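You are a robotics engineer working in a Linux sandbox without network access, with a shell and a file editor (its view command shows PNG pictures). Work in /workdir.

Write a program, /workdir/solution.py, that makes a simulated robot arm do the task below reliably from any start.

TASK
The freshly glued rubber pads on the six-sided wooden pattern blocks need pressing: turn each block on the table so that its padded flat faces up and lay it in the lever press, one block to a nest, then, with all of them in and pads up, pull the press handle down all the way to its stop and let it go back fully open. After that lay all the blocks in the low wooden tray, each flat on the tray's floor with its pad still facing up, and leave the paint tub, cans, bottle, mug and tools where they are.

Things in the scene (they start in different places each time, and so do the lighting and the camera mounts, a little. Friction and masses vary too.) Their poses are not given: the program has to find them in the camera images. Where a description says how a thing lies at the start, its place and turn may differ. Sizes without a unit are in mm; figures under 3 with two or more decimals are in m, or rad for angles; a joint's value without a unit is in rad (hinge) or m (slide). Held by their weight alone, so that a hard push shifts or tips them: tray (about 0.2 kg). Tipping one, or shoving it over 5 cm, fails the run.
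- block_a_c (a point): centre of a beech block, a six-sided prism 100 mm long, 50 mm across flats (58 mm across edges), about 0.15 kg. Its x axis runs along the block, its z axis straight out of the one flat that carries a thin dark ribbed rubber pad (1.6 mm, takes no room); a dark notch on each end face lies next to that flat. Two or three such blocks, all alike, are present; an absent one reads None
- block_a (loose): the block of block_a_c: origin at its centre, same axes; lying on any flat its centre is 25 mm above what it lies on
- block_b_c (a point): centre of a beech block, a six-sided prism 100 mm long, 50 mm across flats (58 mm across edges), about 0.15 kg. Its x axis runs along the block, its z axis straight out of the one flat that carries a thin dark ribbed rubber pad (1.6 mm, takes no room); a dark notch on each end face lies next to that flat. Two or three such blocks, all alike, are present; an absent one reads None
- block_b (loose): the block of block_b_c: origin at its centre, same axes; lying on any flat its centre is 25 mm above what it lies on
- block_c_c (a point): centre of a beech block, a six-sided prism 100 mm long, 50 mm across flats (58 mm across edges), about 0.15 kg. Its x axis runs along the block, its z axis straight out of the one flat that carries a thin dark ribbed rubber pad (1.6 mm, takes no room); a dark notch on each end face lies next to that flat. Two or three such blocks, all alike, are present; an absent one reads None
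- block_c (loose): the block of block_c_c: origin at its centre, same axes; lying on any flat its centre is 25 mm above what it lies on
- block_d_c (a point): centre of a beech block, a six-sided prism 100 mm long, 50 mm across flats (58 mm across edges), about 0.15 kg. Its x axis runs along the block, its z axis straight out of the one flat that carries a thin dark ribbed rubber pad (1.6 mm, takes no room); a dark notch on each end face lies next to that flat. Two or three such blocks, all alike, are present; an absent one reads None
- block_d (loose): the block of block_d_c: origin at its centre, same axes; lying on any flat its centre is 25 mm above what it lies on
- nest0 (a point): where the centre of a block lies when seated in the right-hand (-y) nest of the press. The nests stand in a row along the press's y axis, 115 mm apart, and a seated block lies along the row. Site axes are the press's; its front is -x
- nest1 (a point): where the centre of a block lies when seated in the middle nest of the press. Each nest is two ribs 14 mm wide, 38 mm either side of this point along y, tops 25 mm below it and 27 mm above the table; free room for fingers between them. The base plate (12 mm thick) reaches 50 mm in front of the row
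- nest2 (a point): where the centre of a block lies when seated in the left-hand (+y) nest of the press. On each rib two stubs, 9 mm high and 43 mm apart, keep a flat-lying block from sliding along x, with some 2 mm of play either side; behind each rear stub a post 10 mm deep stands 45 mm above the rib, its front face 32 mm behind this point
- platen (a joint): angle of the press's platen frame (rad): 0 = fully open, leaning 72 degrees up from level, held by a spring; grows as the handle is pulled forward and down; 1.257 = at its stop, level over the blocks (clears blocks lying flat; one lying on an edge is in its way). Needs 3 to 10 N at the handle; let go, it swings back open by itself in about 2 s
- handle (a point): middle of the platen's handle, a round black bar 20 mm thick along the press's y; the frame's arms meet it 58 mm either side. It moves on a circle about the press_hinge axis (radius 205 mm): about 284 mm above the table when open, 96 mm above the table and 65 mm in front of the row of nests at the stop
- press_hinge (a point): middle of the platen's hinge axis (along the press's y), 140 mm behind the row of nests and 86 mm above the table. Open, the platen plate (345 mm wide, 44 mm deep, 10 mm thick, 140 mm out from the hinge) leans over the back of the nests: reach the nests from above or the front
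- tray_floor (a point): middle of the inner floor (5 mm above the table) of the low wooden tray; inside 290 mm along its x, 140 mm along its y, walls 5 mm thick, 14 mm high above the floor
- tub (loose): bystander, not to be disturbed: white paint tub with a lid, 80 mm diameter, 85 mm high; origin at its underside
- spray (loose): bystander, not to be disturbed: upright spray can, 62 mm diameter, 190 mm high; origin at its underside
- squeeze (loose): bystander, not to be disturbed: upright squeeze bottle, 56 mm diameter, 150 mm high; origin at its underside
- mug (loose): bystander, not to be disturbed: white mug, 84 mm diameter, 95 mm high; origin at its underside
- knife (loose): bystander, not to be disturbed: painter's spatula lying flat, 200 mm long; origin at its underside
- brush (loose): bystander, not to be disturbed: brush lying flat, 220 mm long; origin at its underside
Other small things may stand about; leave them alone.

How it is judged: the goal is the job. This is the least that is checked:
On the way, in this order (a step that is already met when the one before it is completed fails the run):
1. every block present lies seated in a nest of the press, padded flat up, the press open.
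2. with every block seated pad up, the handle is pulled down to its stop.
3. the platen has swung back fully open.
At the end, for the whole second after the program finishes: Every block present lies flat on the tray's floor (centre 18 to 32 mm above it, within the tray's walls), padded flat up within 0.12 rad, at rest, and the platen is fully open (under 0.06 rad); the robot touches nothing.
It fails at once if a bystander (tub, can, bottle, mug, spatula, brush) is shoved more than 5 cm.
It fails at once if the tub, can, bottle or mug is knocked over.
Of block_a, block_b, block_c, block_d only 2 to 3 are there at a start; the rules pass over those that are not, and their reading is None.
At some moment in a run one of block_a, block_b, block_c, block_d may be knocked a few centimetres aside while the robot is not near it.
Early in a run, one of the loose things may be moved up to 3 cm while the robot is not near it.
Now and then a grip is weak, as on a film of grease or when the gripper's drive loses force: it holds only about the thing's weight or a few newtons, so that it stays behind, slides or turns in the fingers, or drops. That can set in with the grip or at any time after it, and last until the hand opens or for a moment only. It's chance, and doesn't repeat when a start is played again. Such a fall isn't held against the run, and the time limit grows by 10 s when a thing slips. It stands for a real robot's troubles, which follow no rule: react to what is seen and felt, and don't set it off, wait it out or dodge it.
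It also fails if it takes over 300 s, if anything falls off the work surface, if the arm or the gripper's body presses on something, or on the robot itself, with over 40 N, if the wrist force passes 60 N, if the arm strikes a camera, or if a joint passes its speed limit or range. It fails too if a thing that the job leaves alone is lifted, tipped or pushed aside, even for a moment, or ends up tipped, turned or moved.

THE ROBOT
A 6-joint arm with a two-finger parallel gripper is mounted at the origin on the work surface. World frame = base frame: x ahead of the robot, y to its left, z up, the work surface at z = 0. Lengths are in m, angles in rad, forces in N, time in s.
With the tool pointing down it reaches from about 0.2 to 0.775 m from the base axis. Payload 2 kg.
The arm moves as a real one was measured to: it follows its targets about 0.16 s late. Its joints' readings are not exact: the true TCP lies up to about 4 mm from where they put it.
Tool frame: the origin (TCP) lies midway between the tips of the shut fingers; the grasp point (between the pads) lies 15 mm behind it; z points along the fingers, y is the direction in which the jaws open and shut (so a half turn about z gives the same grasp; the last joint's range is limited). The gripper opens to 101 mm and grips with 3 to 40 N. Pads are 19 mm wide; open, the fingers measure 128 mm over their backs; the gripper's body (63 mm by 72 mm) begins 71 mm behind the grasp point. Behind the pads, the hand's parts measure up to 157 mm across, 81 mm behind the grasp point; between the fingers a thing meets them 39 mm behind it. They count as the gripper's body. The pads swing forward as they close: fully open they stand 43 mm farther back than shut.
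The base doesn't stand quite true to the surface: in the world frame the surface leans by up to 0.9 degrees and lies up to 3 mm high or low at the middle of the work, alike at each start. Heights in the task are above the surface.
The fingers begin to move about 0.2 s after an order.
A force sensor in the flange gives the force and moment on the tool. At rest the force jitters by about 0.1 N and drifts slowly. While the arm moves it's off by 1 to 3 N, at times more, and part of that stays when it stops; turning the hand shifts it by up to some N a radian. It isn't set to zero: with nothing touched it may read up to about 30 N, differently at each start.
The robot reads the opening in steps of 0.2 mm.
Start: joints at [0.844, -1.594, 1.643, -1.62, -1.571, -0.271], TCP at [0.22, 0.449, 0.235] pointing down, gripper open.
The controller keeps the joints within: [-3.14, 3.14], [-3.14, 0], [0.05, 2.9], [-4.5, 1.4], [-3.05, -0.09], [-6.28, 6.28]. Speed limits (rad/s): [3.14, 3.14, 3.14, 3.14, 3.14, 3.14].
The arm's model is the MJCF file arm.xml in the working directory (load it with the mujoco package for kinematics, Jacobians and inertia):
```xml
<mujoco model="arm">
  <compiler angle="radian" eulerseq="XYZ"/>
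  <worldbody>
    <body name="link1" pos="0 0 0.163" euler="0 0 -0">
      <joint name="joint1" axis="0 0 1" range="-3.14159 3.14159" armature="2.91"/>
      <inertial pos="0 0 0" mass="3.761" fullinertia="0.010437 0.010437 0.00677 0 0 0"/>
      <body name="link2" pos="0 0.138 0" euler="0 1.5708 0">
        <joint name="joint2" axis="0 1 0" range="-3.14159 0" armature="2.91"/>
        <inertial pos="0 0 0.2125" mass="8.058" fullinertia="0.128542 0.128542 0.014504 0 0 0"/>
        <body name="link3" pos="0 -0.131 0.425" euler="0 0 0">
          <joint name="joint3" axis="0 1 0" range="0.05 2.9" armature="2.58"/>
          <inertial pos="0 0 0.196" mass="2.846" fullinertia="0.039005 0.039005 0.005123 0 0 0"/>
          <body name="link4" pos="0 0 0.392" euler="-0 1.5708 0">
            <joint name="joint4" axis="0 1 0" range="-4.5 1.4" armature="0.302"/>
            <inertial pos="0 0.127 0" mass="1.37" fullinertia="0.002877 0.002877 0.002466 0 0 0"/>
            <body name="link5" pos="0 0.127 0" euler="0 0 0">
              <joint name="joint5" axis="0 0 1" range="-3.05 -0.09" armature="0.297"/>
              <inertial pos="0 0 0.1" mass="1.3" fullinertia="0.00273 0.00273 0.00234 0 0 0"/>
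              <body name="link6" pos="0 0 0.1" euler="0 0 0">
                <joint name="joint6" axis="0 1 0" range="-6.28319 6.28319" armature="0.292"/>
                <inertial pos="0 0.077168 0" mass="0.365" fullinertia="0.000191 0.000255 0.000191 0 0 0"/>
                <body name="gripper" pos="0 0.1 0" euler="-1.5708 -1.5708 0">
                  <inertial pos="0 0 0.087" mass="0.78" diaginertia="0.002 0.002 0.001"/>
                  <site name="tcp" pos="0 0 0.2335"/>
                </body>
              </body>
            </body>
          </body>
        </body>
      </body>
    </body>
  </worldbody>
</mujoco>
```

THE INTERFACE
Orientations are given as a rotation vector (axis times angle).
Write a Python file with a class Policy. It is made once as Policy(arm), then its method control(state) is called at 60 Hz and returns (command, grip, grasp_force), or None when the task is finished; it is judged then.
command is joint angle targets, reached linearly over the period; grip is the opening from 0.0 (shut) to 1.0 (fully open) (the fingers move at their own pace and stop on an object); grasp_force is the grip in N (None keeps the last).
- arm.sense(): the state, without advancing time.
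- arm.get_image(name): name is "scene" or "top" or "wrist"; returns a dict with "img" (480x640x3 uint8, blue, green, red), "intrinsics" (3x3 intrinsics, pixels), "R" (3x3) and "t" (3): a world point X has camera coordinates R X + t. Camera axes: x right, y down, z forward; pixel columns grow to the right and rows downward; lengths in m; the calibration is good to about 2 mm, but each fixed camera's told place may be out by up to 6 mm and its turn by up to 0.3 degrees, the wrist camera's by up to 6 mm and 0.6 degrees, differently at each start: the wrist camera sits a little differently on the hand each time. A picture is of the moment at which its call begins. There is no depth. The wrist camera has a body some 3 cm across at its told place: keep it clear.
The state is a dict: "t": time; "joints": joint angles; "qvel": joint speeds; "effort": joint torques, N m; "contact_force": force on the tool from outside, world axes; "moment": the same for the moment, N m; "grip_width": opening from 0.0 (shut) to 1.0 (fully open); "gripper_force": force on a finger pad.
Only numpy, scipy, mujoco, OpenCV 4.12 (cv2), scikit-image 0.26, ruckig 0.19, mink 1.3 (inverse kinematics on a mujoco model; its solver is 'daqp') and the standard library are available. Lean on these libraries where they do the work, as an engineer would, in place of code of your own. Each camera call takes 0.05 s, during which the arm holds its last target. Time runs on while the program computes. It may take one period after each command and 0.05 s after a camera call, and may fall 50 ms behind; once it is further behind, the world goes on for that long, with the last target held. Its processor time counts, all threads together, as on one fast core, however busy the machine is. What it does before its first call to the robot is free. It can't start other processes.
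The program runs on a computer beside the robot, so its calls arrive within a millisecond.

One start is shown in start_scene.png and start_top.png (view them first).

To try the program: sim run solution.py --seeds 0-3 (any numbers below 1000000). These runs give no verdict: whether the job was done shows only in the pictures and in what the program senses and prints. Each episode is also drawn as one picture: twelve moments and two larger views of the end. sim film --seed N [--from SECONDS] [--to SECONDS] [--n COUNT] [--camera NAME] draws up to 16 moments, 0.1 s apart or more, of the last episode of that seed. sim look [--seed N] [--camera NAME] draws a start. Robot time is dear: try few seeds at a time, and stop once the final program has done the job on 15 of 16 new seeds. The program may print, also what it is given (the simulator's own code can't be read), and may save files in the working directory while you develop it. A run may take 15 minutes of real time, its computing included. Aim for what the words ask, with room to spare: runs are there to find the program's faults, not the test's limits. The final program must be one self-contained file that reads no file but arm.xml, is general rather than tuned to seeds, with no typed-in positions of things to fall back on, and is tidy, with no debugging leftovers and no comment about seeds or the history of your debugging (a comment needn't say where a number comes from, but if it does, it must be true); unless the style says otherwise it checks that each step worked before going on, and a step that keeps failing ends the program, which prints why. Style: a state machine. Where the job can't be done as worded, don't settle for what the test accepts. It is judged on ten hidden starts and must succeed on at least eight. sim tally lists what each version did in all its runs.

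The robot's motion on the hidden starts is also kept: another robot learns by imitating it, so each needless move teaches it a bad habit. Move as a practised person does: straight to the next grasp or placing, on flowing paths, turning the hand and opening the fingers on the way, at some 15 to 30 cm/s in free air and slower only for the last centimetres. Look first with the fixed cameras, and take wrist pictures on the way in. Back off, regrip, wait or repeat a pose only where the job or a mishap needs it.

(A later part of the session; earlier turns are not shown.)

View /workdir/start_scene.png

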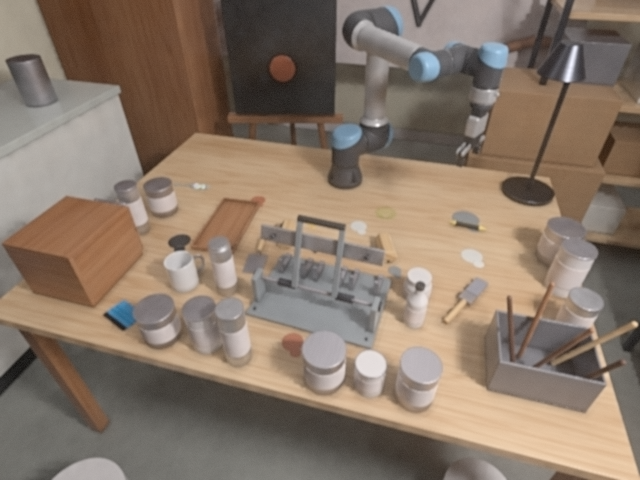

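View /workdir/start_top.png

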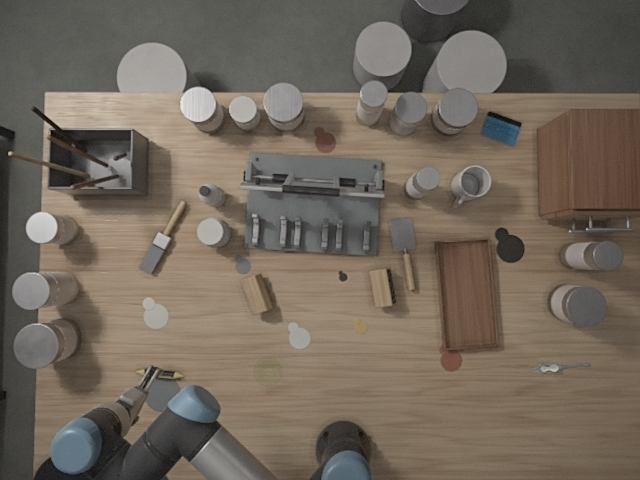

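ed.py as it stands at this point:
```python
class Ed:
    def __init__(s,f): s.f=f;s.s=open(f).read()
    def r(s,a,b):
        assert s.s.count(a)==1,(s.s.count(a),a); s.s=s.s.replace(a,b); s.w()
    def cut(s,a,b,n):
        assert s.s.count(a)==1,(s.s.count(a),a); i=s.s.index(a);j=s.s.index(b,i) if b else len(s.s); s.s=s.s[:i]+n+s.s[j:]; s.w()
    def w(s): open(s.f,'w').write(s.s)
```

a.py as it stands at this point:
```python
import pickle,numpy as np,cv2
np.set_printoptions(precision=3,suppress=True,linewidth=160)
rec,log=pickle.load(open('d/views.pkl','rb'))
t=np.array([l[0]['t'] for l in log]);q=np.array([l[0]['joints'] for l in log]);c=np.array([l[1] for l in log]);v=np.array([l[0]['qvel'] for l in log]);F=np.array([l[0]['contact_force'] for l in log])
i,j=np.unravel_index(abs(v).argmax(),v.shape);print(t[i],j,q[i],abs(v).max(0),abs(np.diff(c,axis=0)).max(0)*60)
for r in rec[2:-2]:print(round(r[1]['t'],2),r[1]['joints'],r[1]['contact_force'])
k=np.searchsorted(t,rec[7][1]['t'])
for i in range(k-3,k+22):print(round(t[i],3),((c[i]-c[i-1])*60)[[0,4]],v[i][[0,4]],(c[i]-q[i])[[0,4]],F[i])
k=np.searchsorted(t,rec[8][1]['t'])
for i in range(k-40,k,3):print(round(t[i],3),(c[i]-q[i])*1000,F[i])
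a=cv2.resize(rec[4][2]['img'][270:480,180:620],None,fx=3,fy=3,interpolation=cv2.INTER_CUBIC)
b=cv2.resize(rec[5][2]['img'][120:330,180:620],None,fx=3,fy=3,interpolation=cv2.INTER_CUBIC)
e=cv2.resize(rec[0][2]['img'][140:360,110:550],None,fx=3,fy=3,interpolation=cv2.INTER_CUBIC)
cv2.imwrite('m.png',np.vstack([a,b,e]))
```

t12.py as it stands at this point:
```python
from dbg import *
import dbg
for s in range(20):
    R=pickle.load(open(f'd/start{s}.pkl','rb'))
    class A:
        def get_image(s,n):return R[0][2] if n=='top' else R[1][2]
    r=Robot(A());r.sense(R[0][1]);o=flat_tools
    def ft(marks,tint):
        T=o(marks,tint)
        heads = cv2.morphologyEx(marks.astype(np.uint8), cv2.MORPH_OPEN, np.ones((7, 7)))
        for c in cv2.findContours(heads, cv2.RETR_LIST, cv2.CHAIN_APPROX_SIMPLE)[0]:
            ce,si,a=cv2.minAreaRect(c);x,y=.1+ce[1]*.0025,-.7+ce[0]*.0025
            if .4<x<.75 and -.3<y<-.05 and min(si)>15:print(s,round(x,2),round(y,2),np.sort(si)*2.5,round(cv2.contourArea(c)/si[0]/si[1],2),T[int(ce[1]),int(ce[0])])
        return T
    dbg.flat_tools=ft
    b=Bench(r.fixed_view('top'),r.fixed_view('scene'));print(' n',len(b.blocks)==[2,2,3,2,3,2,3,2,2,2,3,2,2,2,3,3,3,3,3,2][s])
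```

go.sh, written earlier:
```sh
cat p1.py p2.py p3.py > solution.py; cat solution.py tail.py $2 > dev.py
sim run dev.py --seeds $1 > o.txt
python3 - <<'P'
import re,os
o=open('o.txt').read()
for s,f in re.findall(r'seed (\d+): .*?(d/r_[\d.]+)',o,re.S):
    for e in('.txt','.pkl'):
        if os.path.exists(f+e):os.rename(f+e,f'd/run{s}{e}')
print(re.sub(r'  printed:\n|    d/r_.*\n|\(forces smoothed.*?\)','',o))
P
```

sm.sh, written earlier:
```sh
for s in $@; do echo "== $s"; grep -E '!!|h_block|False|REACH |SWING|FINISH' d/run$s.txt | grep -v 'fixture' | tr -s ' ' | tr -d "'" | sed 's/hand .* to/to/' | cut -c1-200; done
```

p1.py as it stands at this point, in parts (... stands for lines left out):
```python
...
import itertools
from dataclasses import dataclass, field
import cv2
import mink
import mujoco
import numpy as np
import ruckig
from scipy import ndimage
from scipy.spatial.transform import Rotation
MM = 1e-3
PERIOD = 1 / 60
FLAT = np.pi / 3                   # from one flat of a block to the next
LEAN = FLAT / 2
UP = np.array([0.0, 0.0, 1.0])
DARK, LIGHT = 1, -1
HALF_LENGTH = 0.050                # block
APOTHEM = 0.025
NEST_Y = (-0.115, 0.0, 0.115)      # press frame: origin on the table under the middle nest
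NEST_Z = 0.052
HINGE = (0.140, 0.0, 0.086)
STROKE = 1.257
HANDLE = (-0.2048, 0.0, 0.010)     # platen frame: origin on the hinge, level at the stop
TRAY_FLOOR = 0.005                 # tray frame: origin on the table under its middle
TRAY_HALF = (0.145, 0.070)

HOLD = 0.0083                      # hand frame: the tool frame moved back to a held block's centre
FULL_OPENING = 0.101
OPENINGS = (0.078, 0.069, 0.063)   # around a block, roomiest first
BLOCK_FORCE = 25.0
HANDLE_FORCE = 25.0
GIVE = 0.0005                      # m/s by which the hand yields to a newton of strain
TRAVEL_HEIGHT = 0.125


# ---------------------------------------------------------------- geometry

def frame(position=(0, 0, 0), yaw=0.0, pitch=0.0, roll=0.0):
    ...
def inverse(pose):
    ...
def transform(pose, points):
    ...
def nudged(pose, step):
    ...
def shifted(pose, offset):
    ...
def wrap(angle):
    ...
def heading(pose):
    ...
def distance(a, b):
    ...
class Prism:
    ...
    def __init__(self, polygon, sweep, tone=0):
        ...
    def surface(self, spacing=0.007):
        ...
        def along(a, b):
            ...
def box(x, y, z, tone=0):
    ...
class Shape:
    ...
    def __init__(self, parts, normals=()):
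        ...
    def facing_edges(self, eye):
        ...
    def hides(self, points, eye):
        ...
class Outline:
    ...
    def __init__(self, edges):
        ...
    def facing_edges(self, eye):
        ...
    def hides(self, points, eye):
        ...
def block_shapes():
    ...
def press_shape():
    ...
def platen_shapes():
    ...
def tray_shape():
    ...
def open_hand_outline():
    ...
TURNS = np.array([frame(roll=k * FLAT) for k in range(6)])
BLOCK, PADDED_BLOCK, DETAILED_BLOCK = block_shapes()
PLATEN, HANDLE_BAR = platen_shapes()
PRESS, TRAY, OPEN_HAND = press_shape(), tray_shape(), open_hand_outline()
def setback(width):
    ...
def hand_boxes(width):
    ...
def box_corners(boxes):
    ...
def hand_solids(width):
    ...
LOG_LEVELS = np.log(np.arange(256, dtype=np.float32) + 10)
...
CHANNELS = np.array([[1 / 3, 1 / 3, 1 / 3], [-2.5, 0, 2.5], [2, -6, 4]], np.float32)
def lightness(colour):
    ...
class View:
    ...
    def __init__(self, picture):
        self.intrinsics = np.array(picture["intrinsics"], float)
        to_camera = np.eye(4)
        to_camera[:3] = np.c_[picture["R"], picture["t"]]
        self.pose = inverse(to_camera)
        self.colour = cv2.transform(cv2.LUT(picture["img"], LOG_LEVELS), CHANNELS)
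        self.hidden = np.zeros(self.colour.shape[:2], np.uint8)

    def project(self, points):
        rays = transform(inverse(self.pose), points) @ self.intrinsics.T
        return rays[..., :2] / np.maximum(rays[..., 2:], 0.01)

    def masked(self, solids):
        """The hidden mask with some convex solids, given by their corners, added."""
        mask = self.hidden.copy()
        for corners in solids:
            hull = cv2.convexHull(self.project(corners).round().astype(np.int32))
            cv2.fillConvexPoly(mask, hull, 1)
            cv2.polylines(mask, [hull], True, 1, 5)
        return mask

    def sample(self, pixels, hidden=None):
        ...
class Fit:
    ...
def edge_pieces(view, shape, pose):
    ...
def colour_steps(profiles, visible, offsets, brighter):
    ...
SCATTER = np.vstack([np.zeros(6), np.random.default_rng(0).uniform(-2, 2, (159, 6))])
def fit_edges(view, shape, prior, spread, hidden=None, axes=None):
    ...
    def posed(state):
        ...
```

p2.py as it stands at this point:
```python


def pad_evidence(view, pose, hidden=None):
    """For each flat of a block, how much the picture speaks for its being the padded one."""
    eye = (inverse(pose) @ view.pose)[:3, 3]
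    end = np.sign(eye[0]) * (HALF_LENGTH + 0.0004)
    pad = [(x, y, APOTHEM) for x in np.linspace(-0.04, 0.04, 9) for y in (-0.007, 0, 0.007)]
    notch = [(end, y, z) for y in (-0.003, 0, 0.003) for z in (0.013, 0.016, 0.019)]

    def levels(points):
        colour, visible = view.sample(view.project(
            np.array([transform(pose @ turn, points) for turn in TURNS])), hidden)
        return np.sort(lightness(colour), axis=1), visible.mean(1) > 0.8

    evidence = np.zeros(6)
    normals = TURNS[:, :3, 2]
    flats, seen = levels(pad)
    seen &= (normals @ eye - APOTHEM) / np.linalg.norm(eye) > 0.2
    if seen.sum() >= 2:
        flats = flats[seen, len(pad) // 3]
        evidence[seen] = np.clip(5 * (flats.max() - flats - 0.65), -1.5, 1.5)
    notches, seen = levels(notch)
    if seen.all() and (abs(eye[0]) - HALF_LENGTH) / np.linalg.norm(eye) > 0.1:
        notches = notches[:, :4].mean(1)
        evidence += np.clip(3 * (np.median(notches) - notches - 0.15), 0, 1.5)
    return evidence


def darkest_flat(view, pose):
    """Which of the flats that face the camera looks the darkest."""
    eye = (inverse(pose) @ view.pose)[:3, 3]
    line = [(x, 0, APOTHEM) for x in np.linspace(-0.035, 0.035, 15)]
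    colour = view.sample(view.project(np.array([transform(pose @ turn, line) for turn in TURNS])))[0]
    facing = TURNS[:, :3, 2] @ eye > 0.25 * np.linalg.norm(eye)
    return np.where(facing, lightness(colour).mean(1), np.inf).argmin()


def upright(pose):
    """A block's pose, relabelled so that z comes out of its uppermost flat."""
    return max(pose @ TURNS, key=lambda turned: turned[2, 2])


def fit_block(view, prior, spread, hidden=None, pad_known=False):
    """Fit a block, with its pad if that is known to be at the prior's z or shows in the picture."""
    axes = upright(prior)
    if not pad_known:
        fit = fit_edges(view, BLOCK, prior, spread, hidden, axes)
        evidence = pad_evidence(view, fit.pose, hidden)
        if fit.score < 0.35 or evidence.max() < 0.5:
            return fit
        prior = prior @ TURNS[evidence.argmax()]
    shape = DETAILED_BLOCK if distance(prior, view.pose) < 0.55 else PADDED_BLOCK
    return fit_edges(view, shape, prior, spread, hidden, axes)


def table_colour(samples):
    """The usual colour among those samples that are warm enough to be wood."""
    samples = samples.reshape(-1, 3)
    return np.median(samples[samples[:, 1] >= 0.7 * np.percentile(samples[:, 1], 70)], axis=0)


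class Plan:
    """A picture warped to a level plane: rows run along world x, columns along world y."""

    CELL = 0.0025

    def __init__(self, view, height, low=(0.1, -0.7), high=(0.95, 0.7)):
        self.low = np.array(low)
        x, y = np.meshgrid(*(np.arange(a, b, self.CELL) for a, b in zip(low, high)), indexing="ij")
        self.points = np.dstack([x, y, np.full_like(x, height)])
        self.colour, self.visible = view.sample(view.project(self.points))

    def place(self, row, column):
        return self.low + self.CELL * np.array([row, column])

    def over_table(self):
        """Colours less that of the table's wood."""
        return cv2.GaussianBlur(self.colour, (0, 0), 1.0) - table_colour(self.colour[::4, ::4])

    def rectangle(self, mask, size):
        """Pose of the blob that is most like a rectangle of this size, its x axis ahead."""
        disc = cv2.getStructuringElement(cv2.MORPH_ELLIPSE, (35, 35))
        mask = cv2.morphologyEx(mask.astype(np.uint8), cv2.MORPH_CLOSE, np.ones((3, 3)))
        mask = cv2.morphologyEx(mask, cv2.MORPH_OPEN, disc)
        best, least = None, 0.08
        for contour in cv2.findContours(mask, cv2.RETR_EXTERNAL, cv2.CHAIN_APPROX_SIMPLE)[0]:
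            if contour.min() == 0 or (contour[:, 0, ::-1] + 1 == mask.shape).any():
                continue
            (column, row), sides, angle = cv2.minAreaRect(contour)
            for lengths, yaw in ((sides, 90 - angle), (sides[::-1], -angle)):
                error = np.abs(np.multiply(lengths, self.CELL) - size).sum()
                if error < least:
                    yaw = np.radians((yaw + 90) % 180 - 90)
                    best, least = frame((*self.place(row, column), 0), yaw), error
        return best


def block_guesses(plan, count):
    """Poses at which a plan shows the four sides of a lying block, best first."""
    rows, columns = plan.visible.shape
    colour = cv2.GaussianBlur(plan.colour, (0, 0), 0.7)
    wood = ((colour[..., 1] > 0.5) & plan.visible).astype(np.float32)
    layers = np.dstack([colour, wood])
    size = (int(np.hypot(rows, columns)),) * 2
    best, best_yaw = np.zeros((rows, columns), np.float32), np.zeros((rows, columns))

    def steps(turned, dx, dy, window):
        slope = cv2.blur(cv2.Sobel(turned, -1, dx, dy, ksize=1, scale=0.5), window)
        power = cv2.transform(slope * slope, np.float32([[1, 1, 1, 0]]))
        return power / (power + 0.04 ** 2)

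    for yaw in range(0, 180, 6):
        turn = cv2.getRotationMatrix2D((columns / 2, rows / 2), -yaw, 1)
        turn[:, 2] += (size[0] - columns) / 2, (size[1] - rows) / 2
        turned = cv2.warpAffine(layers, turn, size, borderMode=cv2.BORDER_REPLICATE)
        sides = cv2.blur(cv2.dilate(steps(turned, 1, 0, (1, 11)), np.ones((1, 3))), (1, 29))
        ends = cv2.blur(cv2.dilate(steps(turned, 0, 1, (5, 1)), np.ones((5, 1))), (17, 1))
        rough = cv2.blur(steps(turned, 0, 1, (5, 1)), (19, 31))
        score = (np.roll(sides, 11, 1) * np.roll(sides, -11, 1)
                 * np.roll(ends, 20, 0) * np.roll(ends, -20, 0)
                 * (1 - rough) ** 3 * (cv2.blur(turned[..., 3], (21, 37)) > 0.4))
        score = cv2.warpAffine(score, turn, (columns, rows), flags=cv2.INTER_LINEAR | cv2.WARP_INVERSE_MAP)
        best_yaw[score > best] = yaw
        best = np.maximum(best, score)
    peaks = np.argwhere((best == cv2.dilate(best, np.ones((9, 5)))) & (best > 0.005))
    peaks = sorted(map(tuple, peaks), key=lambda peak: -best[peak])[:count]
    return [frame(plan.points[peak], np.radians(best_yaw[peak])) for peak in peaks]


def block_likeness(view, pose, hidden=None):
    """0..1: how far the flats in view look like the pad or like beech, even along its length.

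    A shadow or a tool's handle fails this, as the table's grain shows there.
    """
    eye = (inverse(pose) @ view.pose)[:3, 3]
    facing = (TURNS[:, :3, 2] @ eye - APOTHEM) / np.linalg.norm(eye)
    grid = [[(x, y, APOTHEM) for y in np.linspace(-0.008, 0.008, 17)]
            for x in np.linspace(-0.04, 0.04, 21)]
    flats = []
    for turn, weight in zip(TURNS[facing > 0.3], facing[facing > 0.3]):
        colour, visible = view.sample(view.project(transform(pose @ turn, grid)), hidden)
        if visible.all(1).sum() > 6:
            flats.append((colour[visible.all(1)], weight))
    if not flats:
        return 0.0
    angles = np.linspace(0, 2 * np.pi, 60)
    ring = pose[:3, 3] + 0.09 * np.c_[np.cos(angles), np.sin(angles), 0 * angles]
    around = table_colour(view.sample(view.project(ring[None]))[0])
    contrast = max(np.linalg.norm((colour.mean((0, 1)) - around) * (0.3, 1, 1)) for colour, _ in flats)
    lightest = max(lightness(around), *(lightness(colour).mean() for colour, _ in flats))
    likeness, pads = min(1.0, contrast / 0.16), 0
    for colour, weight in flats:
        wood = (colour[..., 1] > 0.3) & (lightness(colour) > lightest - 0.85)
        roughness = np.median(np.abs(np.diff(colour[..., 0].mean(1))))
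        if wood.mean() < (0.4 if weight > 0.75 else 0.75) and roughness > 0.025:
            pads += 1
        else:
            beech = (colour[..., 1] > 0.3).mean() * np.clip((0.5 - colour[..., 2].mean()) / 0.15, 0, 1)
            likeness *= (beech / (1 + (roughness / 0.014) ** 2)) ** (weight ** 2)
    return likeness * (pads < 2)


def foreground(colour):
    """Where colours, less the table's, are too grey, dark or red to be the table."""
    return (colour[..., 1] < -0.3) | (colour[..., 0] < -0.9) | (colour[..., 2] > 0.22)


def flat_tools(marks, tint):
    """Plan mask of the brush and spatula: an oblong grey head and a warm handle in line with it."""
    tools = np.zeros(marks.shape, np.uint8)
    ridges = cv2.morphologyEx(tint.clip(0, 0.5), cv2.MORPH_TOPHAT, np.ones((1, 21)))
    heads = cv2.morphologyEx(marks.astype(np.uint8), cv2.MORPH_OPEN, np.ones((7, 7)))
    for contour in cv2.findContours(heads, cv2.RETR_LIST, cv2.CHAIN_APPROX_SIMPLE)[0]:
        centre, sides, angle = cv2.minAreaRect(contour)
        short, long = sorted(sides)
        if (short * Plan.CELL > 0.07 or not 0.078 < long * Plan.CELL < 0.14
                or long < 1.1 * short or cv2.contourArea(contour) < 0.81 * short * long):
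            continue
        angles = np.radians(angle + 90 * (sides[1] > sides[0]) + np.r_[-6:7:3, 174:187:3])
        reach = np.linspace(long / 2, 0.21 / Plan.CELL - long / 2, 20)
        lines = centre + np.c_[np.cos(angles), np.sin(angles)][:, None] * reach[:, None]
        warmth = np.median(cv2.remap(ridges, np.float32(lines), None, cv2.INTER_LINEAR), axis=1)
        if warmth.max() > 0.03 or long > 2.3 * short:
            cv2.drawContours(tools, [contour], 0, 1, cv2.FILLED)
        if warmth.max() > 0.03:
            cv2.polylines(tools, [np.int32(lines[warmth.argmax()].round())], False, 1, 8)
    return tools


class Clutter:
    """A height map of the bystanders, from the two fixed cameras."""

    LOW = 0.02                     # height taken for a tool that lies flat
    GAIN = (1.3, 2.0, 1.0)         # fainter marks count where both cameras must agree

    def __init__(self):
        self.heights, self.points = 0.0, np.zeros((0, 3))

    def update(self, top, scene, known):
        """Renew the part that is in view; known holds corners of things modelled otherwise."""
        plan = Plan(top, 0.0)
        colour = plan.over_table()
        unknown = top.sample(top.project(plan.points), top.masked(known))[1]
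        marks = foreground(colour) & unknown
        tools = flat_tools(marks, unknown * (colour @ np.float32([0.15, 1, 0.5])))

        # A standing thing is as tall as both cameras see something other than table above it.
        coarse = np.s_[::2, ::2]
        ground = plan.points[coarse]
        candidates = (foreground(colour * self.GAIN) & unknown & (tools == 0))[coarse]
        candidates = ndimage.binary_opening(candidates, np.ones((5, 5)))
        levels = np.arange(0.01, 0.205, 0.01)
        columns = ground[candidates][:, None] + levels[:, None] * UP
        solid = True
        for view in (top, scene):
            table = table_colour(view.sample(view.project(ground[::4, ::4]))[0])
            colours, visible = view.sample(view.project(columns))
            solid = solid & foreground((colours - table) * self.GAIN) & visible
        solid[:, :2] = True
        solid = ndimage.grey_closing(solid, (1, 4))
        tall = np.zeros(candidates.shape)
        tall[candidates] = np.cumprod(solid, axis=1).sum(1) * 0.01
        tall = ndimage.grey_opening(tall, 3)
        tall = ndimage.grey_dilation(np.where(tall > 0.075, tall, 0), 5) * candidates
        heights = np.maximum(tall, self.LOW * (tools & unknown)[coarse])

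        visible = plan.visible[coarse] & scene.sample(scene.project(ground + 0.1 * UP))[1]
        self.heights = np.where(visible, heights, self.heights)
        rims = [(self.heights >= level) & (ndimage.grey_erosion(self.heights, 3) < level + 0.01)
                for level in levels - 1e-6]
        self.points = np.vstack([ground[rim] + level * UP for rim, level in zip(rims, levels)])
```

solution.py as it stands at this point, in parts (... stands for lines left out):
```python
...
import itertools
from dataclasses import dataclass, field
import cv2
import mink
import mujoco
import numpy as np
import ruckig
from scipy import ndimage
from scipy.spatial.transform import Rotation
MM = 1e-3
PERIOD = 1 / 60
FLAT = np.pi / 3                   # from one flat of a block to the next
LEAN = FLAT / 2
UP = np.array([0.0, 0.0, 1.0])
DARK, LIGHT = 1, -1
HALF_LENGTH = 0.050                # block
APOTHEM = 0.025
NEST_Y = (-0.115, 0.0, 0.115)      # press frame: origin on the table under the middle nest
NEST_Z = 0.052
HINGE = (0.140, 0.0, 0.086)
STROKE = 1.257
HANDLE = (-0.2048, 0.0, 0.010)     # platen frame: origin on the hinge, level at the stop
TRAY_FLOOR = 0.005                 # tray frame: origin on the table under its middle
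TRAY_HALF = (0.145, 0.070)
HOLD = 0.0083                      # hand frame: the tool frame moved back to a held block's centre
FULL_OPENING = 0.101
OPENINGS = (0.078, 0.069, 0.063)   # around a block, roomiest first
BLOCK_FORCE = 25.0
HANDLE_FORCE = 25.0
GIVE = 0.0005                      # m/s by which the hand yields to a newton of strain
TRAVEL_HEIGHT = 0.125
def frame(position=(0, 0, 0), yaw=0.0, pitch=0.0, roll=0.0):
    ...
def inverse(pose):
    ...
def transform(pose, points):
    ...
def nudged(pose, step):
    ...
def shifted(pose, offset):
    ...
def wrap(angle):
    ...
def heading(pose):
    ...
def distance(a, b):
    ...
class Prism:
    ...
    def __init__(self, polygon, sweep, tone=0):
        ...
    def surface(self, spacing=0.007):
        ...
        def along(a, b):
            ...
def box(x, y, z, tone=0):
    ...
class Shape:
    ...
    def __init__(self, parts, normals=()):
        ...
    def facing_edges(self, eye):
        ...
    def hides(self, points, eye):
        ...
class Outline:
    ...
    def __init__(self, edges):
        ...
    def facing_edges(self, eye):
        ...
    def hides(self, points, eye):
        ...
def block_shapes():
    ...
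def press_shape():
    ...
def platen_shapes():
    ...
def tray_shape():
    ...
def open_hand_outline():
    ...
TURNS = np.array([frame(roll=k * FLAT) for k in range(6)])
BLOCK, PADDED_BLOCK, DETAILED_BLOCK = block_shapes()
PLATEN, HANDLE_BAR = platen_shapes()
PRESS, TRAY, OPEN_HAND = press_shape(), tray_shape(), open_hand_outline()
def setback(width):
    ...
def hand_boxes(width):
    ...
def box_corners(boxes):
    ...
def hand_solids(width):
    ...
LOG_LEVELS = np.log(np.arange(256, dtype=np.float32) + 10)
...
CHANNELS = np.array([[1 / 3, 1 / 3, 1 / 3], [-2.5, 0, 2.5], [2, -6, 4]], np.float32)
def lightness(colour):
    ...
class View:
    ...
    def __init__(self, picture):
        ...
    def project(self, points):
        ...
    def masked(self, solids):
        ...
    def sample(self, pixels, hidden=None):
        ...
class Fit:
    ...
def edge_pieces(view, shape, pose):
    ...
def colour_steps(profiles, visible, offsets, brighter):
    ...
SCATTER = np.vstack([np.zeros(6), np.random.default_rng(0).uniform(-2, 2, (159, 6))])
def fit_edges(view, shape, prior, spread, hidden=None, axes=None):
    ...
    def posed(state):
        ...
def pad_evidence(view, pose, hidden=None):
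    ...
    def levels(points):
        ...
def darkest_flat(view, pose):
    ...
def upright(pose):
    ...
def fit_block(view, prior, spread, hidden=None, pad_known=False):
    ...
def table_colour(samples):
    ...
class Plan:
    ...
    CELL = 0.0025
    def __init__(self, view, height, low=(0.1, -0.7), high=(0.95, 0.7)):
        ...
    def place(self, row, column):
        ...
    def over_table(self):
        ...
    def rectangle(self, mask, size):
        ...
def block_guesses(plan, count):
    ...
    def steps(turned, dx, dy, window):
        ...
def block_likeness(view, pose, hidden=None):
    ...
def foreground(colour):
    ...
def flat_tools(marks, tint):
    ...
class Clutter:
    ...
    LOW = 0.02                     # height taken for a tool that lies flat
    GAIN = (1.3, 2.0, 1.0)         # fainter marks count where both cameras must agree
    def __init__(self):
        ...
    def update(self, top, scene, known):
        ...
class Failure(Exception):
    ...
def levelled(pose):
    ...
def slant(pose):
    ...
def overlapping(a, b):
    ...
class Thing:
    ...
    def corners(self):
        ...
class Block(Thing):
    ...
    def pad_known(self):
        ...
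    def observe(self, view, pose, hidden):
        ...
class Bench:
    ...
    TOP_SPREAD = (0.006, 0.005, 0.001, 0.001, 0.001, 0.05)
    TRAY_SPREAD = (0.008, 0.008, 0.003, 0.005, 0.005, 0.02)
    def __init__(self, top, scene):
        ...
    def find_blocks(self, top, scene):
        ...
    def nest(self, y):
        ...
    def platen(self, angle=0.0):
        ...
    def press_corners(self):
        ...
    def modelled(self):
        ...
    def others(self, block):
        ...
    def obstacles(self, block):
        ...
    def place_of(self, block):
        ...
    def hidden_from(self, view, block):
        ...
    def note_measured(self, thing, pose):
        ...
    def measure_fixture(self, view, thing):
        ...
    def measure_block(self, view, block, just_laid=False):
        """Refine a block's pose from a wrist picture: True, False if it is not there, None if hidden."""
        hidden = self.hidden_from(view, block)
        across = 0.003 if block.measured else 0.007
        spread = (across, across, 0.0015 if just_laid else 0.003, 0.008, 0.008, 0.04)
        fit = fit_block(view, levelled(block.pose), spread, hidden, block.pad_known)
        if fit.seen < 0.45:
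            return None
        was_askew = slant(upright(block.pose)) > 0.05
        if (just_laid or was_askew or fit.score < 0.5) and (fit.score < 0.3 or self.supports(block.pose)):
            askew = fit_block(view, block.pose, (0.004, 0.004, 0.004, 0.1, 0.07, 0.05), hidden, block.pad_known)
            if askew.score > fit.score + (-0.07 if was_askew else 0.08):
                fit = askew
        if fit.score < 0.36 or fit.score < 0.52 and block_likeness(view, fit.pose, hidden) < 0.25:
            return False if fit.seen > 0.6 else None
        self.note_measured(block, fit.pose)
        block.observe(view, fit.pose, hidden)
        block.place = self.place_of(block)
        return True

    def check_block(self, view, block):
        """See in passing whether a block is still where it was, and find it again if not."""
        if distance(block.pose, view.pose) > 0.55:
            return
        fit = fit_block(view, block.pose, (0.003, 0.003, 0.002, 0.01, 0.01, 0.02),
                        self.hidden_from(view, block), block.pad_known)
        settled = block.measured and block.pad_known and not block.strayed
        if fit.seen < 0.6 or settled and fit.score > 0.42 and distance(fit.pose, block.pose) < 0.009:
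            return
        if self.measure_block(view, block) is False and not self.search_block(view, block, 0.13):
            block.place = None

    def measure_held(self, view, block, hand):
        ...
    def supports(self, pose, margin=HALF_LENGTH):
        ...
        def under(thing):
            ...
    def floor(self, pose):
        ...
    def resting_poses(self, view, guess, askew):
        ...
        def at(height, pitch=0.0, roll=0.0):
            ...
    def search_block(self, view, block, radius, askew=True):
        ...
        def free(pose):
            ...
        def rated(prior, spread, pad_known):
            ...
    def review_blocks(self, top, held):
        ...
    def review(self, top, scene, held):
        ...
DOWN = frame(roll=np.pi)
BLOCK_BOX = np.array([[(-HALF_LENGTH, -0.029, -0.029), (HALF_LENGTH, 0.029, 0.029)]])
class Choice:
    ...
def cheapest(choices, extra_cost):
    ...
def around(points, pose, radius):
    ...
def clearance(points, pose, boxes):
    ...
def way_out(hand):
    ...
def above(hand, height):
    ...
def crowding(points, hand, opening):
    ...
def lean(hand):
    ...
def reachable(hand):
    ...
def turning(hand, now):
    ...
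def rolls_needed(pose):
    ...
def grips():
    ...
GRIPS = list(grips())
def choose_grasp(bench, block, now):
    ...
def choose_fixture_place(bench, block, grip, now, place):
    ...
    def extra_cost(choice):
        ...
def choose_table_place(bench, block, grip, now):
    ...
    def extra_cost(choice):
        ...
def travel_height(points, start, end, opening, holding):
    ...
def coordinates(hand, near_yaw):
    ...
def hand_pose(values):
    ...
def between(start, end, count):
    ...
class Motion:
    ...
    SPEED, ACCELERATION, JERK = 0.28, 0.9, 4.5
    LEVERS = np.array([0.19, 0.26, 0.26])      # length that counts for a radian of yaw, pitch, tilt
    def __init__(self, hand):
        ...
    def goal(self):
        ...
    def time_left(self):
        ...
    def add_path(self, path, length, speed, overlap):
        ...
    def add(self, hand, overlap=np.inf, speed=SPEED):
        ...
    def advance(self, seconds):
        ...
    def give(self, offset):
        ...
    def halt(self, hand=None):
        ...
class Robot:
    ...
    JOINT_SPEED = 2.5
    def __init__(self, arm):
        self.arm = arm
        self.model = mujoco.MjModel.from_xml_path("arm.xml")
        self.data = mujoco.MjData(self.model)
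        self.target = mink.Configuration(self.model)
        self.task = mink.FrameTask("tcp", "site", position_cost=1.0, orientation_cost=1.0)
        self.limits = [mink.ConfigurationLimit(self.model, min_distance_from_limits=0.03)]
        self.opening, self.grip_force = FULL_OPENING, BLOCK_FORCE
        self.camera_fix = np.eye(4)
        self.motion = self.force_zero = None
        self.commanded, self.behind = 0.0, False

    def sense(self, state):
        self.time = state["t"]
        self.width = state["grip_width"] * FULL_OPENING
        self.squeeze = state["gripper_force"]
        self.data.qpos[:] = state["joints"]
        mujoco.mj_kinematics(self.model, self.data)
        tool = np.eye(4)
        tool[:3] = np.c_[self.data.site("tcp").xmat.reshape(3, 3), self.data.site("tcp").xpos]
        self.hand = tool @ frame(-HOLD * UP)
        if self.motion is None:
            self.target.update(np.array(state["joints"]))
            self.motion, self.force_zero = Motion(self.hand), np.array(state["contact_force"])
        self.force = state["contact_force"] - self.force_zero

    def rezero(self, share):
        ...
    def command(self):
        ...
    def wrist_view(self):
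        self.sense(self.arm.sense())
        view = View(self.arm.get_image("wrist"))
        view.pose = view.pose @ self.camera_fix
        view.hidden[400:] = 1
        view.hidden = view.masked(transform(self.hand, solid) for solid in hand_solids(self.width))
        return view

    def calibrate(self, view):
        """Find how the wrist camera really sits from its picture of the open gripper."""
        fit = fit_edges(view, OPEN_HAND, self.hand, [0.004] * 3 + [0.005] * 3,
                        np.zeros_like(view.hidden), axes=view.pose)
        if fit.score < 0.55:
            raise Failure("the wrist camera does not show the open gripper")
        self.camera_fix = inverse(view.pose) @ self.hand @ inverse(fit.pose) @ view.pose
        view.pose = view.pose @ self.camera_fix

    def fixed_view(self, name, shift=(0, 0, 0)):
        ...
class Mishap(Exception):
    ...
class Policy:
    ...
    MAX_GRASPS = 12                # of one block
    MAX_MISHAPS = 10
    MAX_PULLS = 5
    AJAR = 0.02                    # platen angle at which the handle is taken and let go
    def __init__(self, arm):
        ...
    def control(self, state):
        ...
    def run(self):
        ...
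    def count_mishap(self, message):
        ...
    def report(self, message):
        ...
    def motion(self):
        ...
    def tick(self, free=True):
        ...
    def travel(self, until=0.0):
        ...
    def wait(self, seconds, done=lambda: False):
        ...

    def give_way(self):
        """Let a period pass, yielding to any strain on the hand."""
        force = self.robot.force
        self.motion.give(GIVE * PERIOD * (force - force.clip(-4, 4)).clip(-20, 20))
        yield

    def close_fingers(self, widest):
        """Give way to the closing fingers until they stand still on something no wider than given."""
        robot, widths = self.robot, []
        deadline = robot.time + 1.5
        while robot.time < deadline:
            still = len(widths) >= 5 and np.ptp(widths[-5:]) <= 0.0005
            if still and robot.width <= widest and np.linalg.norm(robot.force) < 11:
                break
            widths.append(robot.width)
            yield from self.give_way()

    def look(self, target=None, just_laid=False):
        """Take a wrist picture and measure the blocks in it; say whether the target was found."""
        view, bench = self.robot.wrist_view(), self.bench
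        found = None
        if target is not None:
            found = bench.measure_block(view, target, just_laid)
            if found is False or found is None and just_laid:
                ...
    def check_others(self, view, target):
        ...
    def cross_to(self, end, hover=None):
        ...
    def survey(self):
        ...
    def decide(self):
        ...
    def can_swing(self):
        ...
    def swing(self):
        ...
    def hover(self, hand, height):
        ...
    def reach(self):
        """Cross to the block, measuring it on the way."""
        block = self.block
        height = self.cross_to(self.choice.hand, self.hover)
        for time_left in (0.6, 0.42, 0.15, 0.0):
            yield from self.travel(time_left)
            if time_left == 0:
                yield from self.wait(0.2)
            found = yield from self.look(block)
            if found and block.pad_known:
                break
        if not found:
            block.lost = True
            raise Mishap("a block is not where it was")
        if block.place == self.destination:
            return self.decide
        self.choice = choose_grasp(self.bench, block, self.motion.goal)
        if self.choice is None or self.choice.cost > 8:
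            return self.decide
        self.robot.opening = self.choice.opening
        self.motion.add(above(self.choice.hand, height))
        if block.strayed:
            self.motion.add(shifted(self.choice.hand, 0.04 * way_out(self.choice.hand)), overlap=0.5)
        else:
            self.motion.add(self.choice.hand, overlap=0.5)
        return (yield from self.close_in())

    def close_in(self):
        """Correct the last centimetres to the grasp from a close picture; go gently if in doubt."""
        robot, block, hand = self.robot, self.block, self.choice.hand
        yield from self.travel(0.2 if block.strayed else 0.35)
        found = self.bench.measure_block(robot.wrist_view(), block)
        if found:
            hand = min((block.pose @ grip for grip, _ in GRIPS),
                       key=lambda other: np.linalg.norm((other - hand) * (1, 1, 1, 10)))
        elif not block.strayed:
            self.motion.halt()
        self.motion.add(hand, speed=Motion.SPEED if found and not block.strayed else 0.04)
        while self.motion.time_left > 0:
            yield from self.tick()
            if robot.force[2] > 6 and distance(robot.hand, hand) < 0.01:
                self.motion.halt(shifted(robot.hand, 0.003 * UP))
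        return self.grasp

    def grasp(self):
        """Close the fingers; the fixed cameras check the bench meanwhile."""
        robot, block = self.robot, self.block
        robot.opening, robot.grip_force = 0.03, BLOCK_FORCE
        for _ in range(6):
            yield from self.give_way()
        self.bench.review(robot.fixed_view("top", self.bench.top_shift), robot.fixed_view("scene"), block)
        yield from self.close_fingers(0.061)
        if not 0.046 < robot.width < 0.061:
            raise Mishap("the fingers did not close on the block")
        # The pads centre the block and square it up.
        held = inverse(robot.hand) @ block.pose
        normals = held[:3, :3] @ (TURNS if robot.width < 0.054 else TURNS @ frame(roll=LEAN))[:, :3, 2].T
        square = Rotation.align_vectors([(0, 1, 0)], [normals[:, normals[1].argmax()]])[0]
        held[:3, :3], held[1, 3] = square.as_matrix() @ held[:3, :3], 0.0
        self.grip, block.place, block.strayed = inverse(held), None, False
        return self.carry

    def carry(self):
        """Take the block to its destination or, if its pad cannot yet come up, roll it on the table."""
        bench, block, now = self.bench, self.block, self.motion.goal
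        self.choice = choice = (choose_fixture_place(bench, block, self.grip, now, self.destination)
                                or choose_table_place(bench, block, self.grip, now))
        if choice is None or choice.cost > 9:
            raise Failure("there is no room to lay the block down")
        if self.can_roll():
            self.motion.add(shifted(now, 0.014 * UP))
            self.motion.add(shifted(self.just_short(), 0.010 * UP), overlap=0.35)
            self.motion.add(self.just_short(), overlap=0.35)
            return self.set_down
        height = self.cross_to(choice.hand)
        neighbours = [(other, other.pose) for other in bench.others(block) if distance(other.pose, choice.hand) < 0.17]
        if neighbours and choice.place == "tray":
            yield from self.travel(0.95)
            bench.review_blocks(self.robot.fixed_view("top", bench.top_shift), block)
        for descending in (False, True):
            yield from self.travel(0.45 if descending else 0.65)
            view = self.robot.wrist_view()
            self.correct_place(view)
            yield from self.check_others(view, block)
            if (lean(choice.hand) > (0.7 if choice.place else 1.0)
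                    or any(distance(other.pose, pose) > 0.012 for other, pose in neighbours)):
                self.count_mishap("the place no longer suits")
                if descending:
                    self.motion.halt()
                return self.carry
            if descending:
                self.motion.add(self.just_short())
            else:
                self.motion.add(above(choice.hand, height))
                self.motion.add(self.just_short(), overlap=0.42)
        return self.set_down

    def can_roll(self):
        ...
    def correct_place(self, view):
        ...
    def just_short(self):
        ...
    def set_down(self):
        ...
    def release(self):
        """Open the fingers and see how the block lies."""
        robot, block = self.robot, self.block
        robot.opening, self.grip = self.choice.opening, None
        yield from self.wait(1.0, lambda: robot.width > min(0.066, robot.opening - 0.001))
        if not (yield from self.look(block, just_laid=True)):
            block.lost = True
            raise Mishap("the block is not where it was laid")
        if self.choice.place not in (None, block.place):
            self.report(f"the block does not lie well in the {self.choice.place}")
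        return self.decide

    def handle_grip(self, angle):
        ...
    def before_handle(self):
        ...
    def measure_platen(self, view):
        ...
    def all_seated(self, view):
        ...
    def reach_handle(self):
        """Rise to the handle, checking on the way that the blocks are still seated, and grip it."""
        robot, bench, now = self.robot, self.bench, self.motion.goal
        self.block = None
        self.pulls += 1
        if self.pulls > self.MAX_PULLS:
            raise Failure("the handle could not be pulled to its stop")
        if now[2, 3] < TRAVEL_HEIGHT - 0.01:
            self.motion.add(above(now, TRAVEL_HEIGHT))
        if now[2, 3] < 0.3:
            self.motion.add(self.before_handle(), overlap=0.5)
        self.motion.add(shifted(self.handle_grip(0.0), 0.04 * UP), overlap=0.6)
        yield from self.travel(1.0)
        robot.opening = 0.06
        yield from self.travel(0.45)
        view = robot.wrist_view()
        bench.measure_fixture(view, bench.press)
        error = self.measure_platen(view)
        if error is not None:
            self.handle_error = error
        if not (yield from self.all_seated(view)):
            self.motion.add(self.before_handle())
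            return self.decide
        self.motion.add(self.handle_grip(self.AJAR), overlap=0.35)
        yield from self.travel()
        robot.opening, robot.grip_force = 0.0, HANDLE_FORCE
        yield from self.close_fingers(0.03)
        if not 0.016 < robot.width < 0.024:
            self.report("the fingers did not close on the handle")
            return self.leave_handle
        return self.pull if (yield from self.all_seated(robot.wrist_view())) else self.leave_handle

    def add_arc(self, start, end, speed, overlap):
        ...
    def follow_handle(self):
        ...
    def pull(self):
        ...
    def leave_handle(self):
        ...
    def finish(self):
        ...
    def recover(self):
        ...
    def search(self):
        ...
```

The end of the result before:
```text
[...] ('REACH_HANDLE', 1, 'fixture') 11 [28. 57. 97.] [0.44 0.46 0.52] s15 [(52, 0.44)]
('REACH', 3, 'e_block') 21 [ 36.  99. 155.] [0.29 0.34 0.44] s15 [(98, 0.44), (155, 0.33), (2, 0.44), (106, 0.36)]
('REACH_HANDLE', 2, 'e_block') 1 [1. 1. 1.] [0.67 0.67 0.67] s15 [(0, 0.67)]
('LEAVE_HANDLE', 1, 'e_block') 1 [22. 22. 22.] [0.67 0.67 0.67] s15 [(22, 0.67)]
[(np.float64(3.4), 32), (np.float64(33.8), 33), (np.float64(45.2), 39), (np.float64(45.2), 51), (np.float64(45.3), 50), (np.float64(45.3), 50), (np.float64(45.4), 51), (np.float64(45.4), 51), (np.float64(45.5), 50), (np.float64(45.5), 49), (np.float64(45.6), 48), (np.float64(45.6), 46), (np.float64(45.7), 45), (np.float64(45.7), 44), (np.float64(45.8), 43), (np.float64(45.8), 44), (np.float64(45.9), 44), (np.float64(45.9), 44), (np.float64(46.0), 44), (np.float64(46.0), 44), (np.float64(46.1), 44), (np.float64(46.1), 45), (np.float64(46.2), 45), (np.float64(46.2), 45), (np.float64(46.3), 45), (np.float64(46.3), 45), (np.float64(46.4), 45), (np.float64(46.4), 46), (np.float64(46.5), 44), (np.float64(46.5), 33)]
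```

```bash
cd /workdir && cat > e6.py <<'E'
from ed import Ed
e=Ed('p1.py')
e.r('''        self.hidden = np.zeros(self.colour.shape[:2], np.uint8)
''','''        self.hidden = np.zeros(self.colour.shape[:2], np.uint8)
        self.drift = np.eye(4)     # how the camera moves in a period
''')
e.r('''    def masked(self''','''    def sharpness(self, pose):
        """0..1: the share of a fit's score that the camera's motion is sure to leave at a pose."""
        pixels = self.project([pose[:3, 3], (self.drift @ pose)[:3, 3]])
        return 1 / (1 + np.linalg.norm(pixels[1] - pixels[0]) / 7.5)

    def masked(self''')
e.r("the share of a fit's score that the camera's motion is sure to leave at a pose","about how much of a fit's score is left at a pose if the camera's motion smears it")
e=Ed('p2.py')
e.cut("    if not pad_known:\n        fit = fit_edges(view, BLOCK","def table_colour",'''    shape = DETAILED_BLOCK if distance(prior, view.pose) < 0.55 else PADDED_BLOCK
    if pad_known:
        return fit_edges(view, shape, prior, spread, hidden, axes)
    bare = fit_edges(view, BLOCK, prior, spread, hidden, axes)
    evidence = pad_evidence(view, bare.pose, hidden)
    if bare.score < 0.35 or evidence.max() < 0.5:
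        return bare
    padded = fit_edges(view, shape, prior @ TURNS[evidence.argmax()], spread, hidden, axes)
    return padded if padded.score > bare.score - 0.25 else bare


''')
e=Ed('p3.py')
e.r("True, False if it is not there, None if hidden.","True, False if it is gone, None if in doubt.")
e.r('''        was_askew = slant(upright(block.pose)) > 0.05
        if (just_laid or was_askew or fit.score < 0.5) and (fit.score < 0.3 or self.supports(block.pose)):
''','''        was_askew = slant(upright(block.pose)) > 0.05
        sharpness = view.sharpness(block.pose)
        suspect = just_laid or was_askew or fit.score < 0.5 * sharpness
        if suspect and (fit.score < 0.3 * sharpness or self.supports(block.pose)):
''')
e.r('''        if fit.score < 0.36 or fit.score < 0.52 and block_likeness(view, fit.pose, hidden) < 0.25:
            return False if fit.seen > 0.6 else None
''','''        if fit.score < 0.36 * sharpness or fit.score < 0.52 and block_likeness(view, fit.pose, hidden) < 0.25:
            return False if fit.seen > 0.6 and sharpness > 0.6 else None
        if fit.score < 0.36:
            return None
''')
e.r('''        if fit.seen < 0.6 or settled and fit.score > 0.42 and distance(fit.pose, block.pose) < 0.009:
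''','''        unmoved = fit.score > 0.42 * view.sharpness(block.pose) and distance(fit.pose, block.pose) < 0.009
        if fit.seen < 0.6 or settled and unmoved:
''')
e.r('''        self.data.qpos[:] = state["joints"]
        mujoco.mj_kinematics(self.model, self.data)
        tool = np.eye(4)
        tool[:3] = np.c_[self.data.site("tcp").xmat.reshape(3, 3), self.data.site("tcp").xpos]
        self.hand = tool @ frame(-HOLD * UP)
''','''        ahead = self.pose_hand(state["joints"] + PERIOD * np.array(state["qvel"]))
        self.hand = self.pose_hand(state["joints"])
        self.drift = ahead @ inverse(self.hand)
''')
e.r('''    def sense(self, state):''','''    def pose_hand(self, joints):
        """Set the model to these joint angles; returns the hand's pose."""
        self.data.qpos[:] = joints
        mujoco.mj_kinematics(self.model, self.data)
        tool = np.eye(4)
        tool[:3] = np.c_[self.data.site("tcp").xmat.reshape(3, 3), self.data.site("tcp").xpos]
        return tool @ frame(-HOLD * UP)

    def sense(self, state):''')
e.r('''        view.pose = view.pose @ self.camera_fix
        view.hidden[400:] = 1
''','''        view.pose, view.drift = view.pose @ self.camera_fix, self.drift
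        view.hidden[400:] = 1      # the gripper's body
''')
e.cut('''    def close_in(self):''','''        while self.motion.time_left > 0:
            yield from self.tick()
            if robot.force[2] > 6''','''    def close_in(self):
        """Correct the last centimetres to the grasp from a close picture; stop to look if in doubt."""
        robot, block, planned = self.robot, self.block, self.choice.hand
        yield from self.travel(0.2 if block.strayed else 0.35)
        found = self.bench.measure_block(robot.wrist_view(), block)
        if not found:
            self.motion.halt()
            yield from self.wait(0.3)
            found = yield from self.look(block)
        if found is False:
            raise Mishap("a block is not where it was")

        def departure(other):
            return distance(other, planned) + 0.04 * np.linalg.norm((other - planned)[:3, :3])

        hand = min((block.pose @ grip for grip, _ in GRIPS), key=departure)
        if departure(hand) > 0.013:
            self.motion.halt()
            if departure(hand) > 0.022 or distance(block.pose, self.choice.block) > 0.015:
                return self.decide
            self.motion.add(shifted(hand, 0.03 * way_out(hand)))
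            yield from self.travel(0.25)
        self.motion.add(hand, speed=Motion.SPEED if found and not block.strayed else 0.04)
''')
e.r("robot, block, planned = self.robot, self.block, self.choice.hand","robot, block = self.robot, self.block\n        planned, expected = self.choice.hand, block.pose")
e.r("self.choice.block","expected")
e.cut('''    def close_fingers(self''','''    def look(''','''    def close_fingers(self, widest):
        """Give way to the closing fingers until they stand still on something no wider than given."""
        robot, widths = self.robot, []
        deadline = robot.time + 1.5
        while robot.time < deadline and np.linalg.norm(robot.force) < 35:
            if robot.width <= widest:
                robot.grip_force = HOLDING_FORCE
                if len(widths) >= 5 and np.ptp(widths[-5:]) <= 0.0005 and np.linalg.norm(robot.force) < 11:
                    break
            widths.append(robot.width)
            yield from self.give_way()

''')
e.r("0.03, BLOCK_FORCE","0.03, CLOSING_FORCE");e.r("0.0, HANDLE_FORCE","0.0, CLOSING_FORCE");e.r("FULL_OPENING, BLOCK_FORCE","FULL_OPENING, HOLDING_FORCE")
e.r('''            view = self.robot.wrist_view()
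            self.correct_place(view)
''','''            view = self.robot.wrist_view()
            self.correct_place(view)
            if descending and choice.place == "nest" and not bench.press.measured:
                self.motion.halt()
                yield from self.wait(0.3)
                self.correct_place(self.robot.wrist_view())
''')
e.r('''            block.lost = True
            raise Mishap("a block is not''','''            raise Mishap("a block is not''')
e.r('''            block.lost = True
            raise Mishap("the block is not''','''            raise Mishap("the block is not''')
e=Ed('p1.py')
e.r("BLOCK_FORCE = 25.0\nHANDLE_FORCE = 25.0\n","CLOSING_FORCE = 12.0               # until the fingers are known to be around the thing\nHOLDING_FORCE = 25.0\n")
E
python3 e6.py; python3 t12.py | grep "^ n" | sort | uniq -c; sh go.sh 15,12,18,19; sh sm.sh 15 12 18 19
```

```text
     20  n True
seed 15: ran (65.53 s, 0.98 s of it while the program computed)
  peaks : {'wrist_N': 30.45, 'joint_speed': 0.52}
    64.2 s: done: 3 blocks pressed and in the tray
seed 12: ran (51.78 s, 1.12 s of it while the program computed)
  peaks : {'wrist_N': 26.65, 'joint_speed': 0.54}
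    4.1 s: the block slipped out of the fingers
    50.5 s: done: 2 blocks pressed and in the tray
seed 18: ran (60.34 s, 0.88 s of it while the program computed)
  peaks : {'wrist_N': 32.68, 'joint_speed': 0.61}
    59.0 s: done: 3 blocks pressed and in the tray
seed 19: ran (36.29 s, 0.89 s of it while the program computed)
  peaks : {'wrist_N': 28.77, 'joint_speed': 0.54}
    35.0 s: done: 2 blocks pressed and in the tray
seed 12 drawn, picture: /workdir/pics/film_45_12.png
seed 15 drawn, picture: /workdir/pics/film_45_15.png
seed 18 drawn, picture: /workdir/pics/film_45_18.png
seed 19 drawn, picture: /workdir/pics/film_45_19.png
4 run

== 15
 1.12 REACH 2 to [398.1 384.6 24. 13.6 -0.2 30.1] 78.00 0.22 None
 7.37 REACH 1 to [439.2 82. 25. 22.2 0. 30. ] 78.00 1.29 None
 13.32 SWING 1 to [435.3 85.1 24.9 21.9 -0.4 29.7] 78.00 1.01 None
 17.70 SWING 1 to [433.7 87.4 26.2 22.4 0. 29.9] 78.00 0.01 None
 22.85 REACH 0 to [ 414.3 -108.4 25. 17.9 0. 30. ] 78.00 1.30 None
 29.32 SWING 0 to [ 411.4 -109.3 16.3 16.4 -0.2 -30.1] 78.00 0.01 None
 42.65 REACH 1 to [592.6 36.9 54.7 -94.2 0.3 30. ] 78.00 0.16 None
 48.75 REACH 0 to [585.3 -76.7 52.2 -94.7 0.4 30.4] 78.00 0.18 None
 55.12 REACH 2 to [601.2 151.6 56.9 -94.2 0.5 30.5] 78.00 0.17 None
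 63.13 FINISH 2 hand [ 329.9 -323.7 23.4 -91.8 -0.7 29.6] F [-0.4 -0. 2.7] w77.3 sq0
 64.23 !! done: 3 blocks pressed and in the tray
== 12
 1.01 REACH 1 to [387.2 402.4 26.6 9. 0.3 29.8] 78.00 2.24 None
 4.08 !! the block slipped out of the fingers
 5.83 h_block #7 1 True [0.61/1.0, L0.91, 0.34/1.0] [ 385.1 406.1 26.3 9.6 -0.1 -179.6] d [ -0.1 2.5 -16.3] -0.20 None 84ms
 5.83 REACH 1 to [385.1 406.1 26.3 9.6 -0.1 30.4] 78.00 2.00 None
 11.35 SWING 1 to [384.6 406.5 29.3 9.6 -0.7 30.4] 78.00 1.00 None
 15.72 SWING 1 to [383.8 410.1 33. 9.7 -0.4 30.4] 78.00 0.00 None
 20.92 REACH 0 to [432.4 111. 24.9 36.6 -0.3 30.1] 78.00 0.27 None
 22.15 e_block #24 0 False [0.12/0.7, 0.11/0.7] [432.4 111. 24.9 36.6 -0.3 60.1] d [0. 0. 0.] -1.50 None 16ms
 22.15 h_block #24 0 True [0.57/0.9, 0.55/1.0, L0.95, 0.55/1.0, L0.95, 0.28/0.8, 0.13/0.7, 0.33/0.7] [483.9 118. 20.8 38.1 -0.1 79.1] d [51.6 7. -4.1] -0.15 None 303ms
 35.78 REACH 0 to [590.5 2.8 54. 91.5 -0.5 -30.3] 78.00 0.15 None
 41.87 REACH 1 to [587.2 117.8 55.9 91.2 -0.7 -30.3] 78.00 0.17 None
 49.43 FINISH 1 hand [ 447.5 -375.3 25.7 87.7 0.5 -29.6] F [-0.3 0.2 2. ] w75.6 sq0
 50.48 !! done: 2 blocks pressed and in the tray
== 18
 1.02 REACH 1 to [427.1 436.6 29.7 16.4 -0. -30.1] 78.00 0.21 None
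 7.17 REACH 2 to [453.3 105.4 25.9 -7.1 0. -29.9] 78.00 1.38 None
 13.06 SWING 2 to [451.4 102.8 24.9 -8.5 -0.2 -29.9] 78.00 1.00 None
 17.61 SWING 2 to [450.8 99.8 22.7 -8.4 -0. -30.1] 78.00 0.00 None
 22.68 REACH 0 to [437.9 245.6 25.1 -15. 0. 30. ] 78.00 0.35 None
 24.09 e_block #26 0 False [0.13/0.9, 0.14/0.9] [437.9 245.6 25.1 165. -0. -60. ] d [0. 0. 0.] -2.00 None 12ms
 24.09 h_block #26 0 True [0.48/0.7, 0.43/0.7, L0.97, 0.55/0.7, L0.98] [416.6 218.3 25. 168.8 0.1 -60. ] d [-21.2 -27.3 -0.1] -1.70 None 65ms
 37.54 REACH 2 to [586.6 62.8 54.4 85.9 -0.2 -30.1] 78.00 0.14 None
 43.66 REACH 0 to [579.2 -51.8 52.7 85.8 -0.4 -30.2] 78.00 0.16 None
 49.89 REACH 1 to [594.6 177.3 56.5 86.2 -0.3 -30.3] 78.00 0.16 None
 57.94 FINISH 1 hand [ 329.1 -339.5 24.3 90.7 0.5 -29.6] F [-1. -0.2 1.8] w77.3 sq0
 59.04 !! done: 3 blocks pressed and in the tray
== 19
 1.02 REACH 1 to [384.2 381.9 29.5 1.7 -0.2 29.8] 78.00 0.27 None
 6.56 REACH 0 to [490.2 -54.4 24.9 -4.6 0. -30. ] 78.00 0.42 None
 20.34 REACH 1 to [616.6 173.1 57.2 -88.9 0.8 30.4] 78.00 0.15 None
 27.24 REACH 0 to [621.7 -58.8 53.1 -89.6 0. 30.4] 78.00 0.17 None
 33.94 FINISH 0 hand [ 480.6 -403.5 25.1 -93.8 -0.2 29.6] F [-0.6 -0.5 2.9] w75.6 sq0
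 34.99 !! done: 2 blocks pressed and in the tray
```

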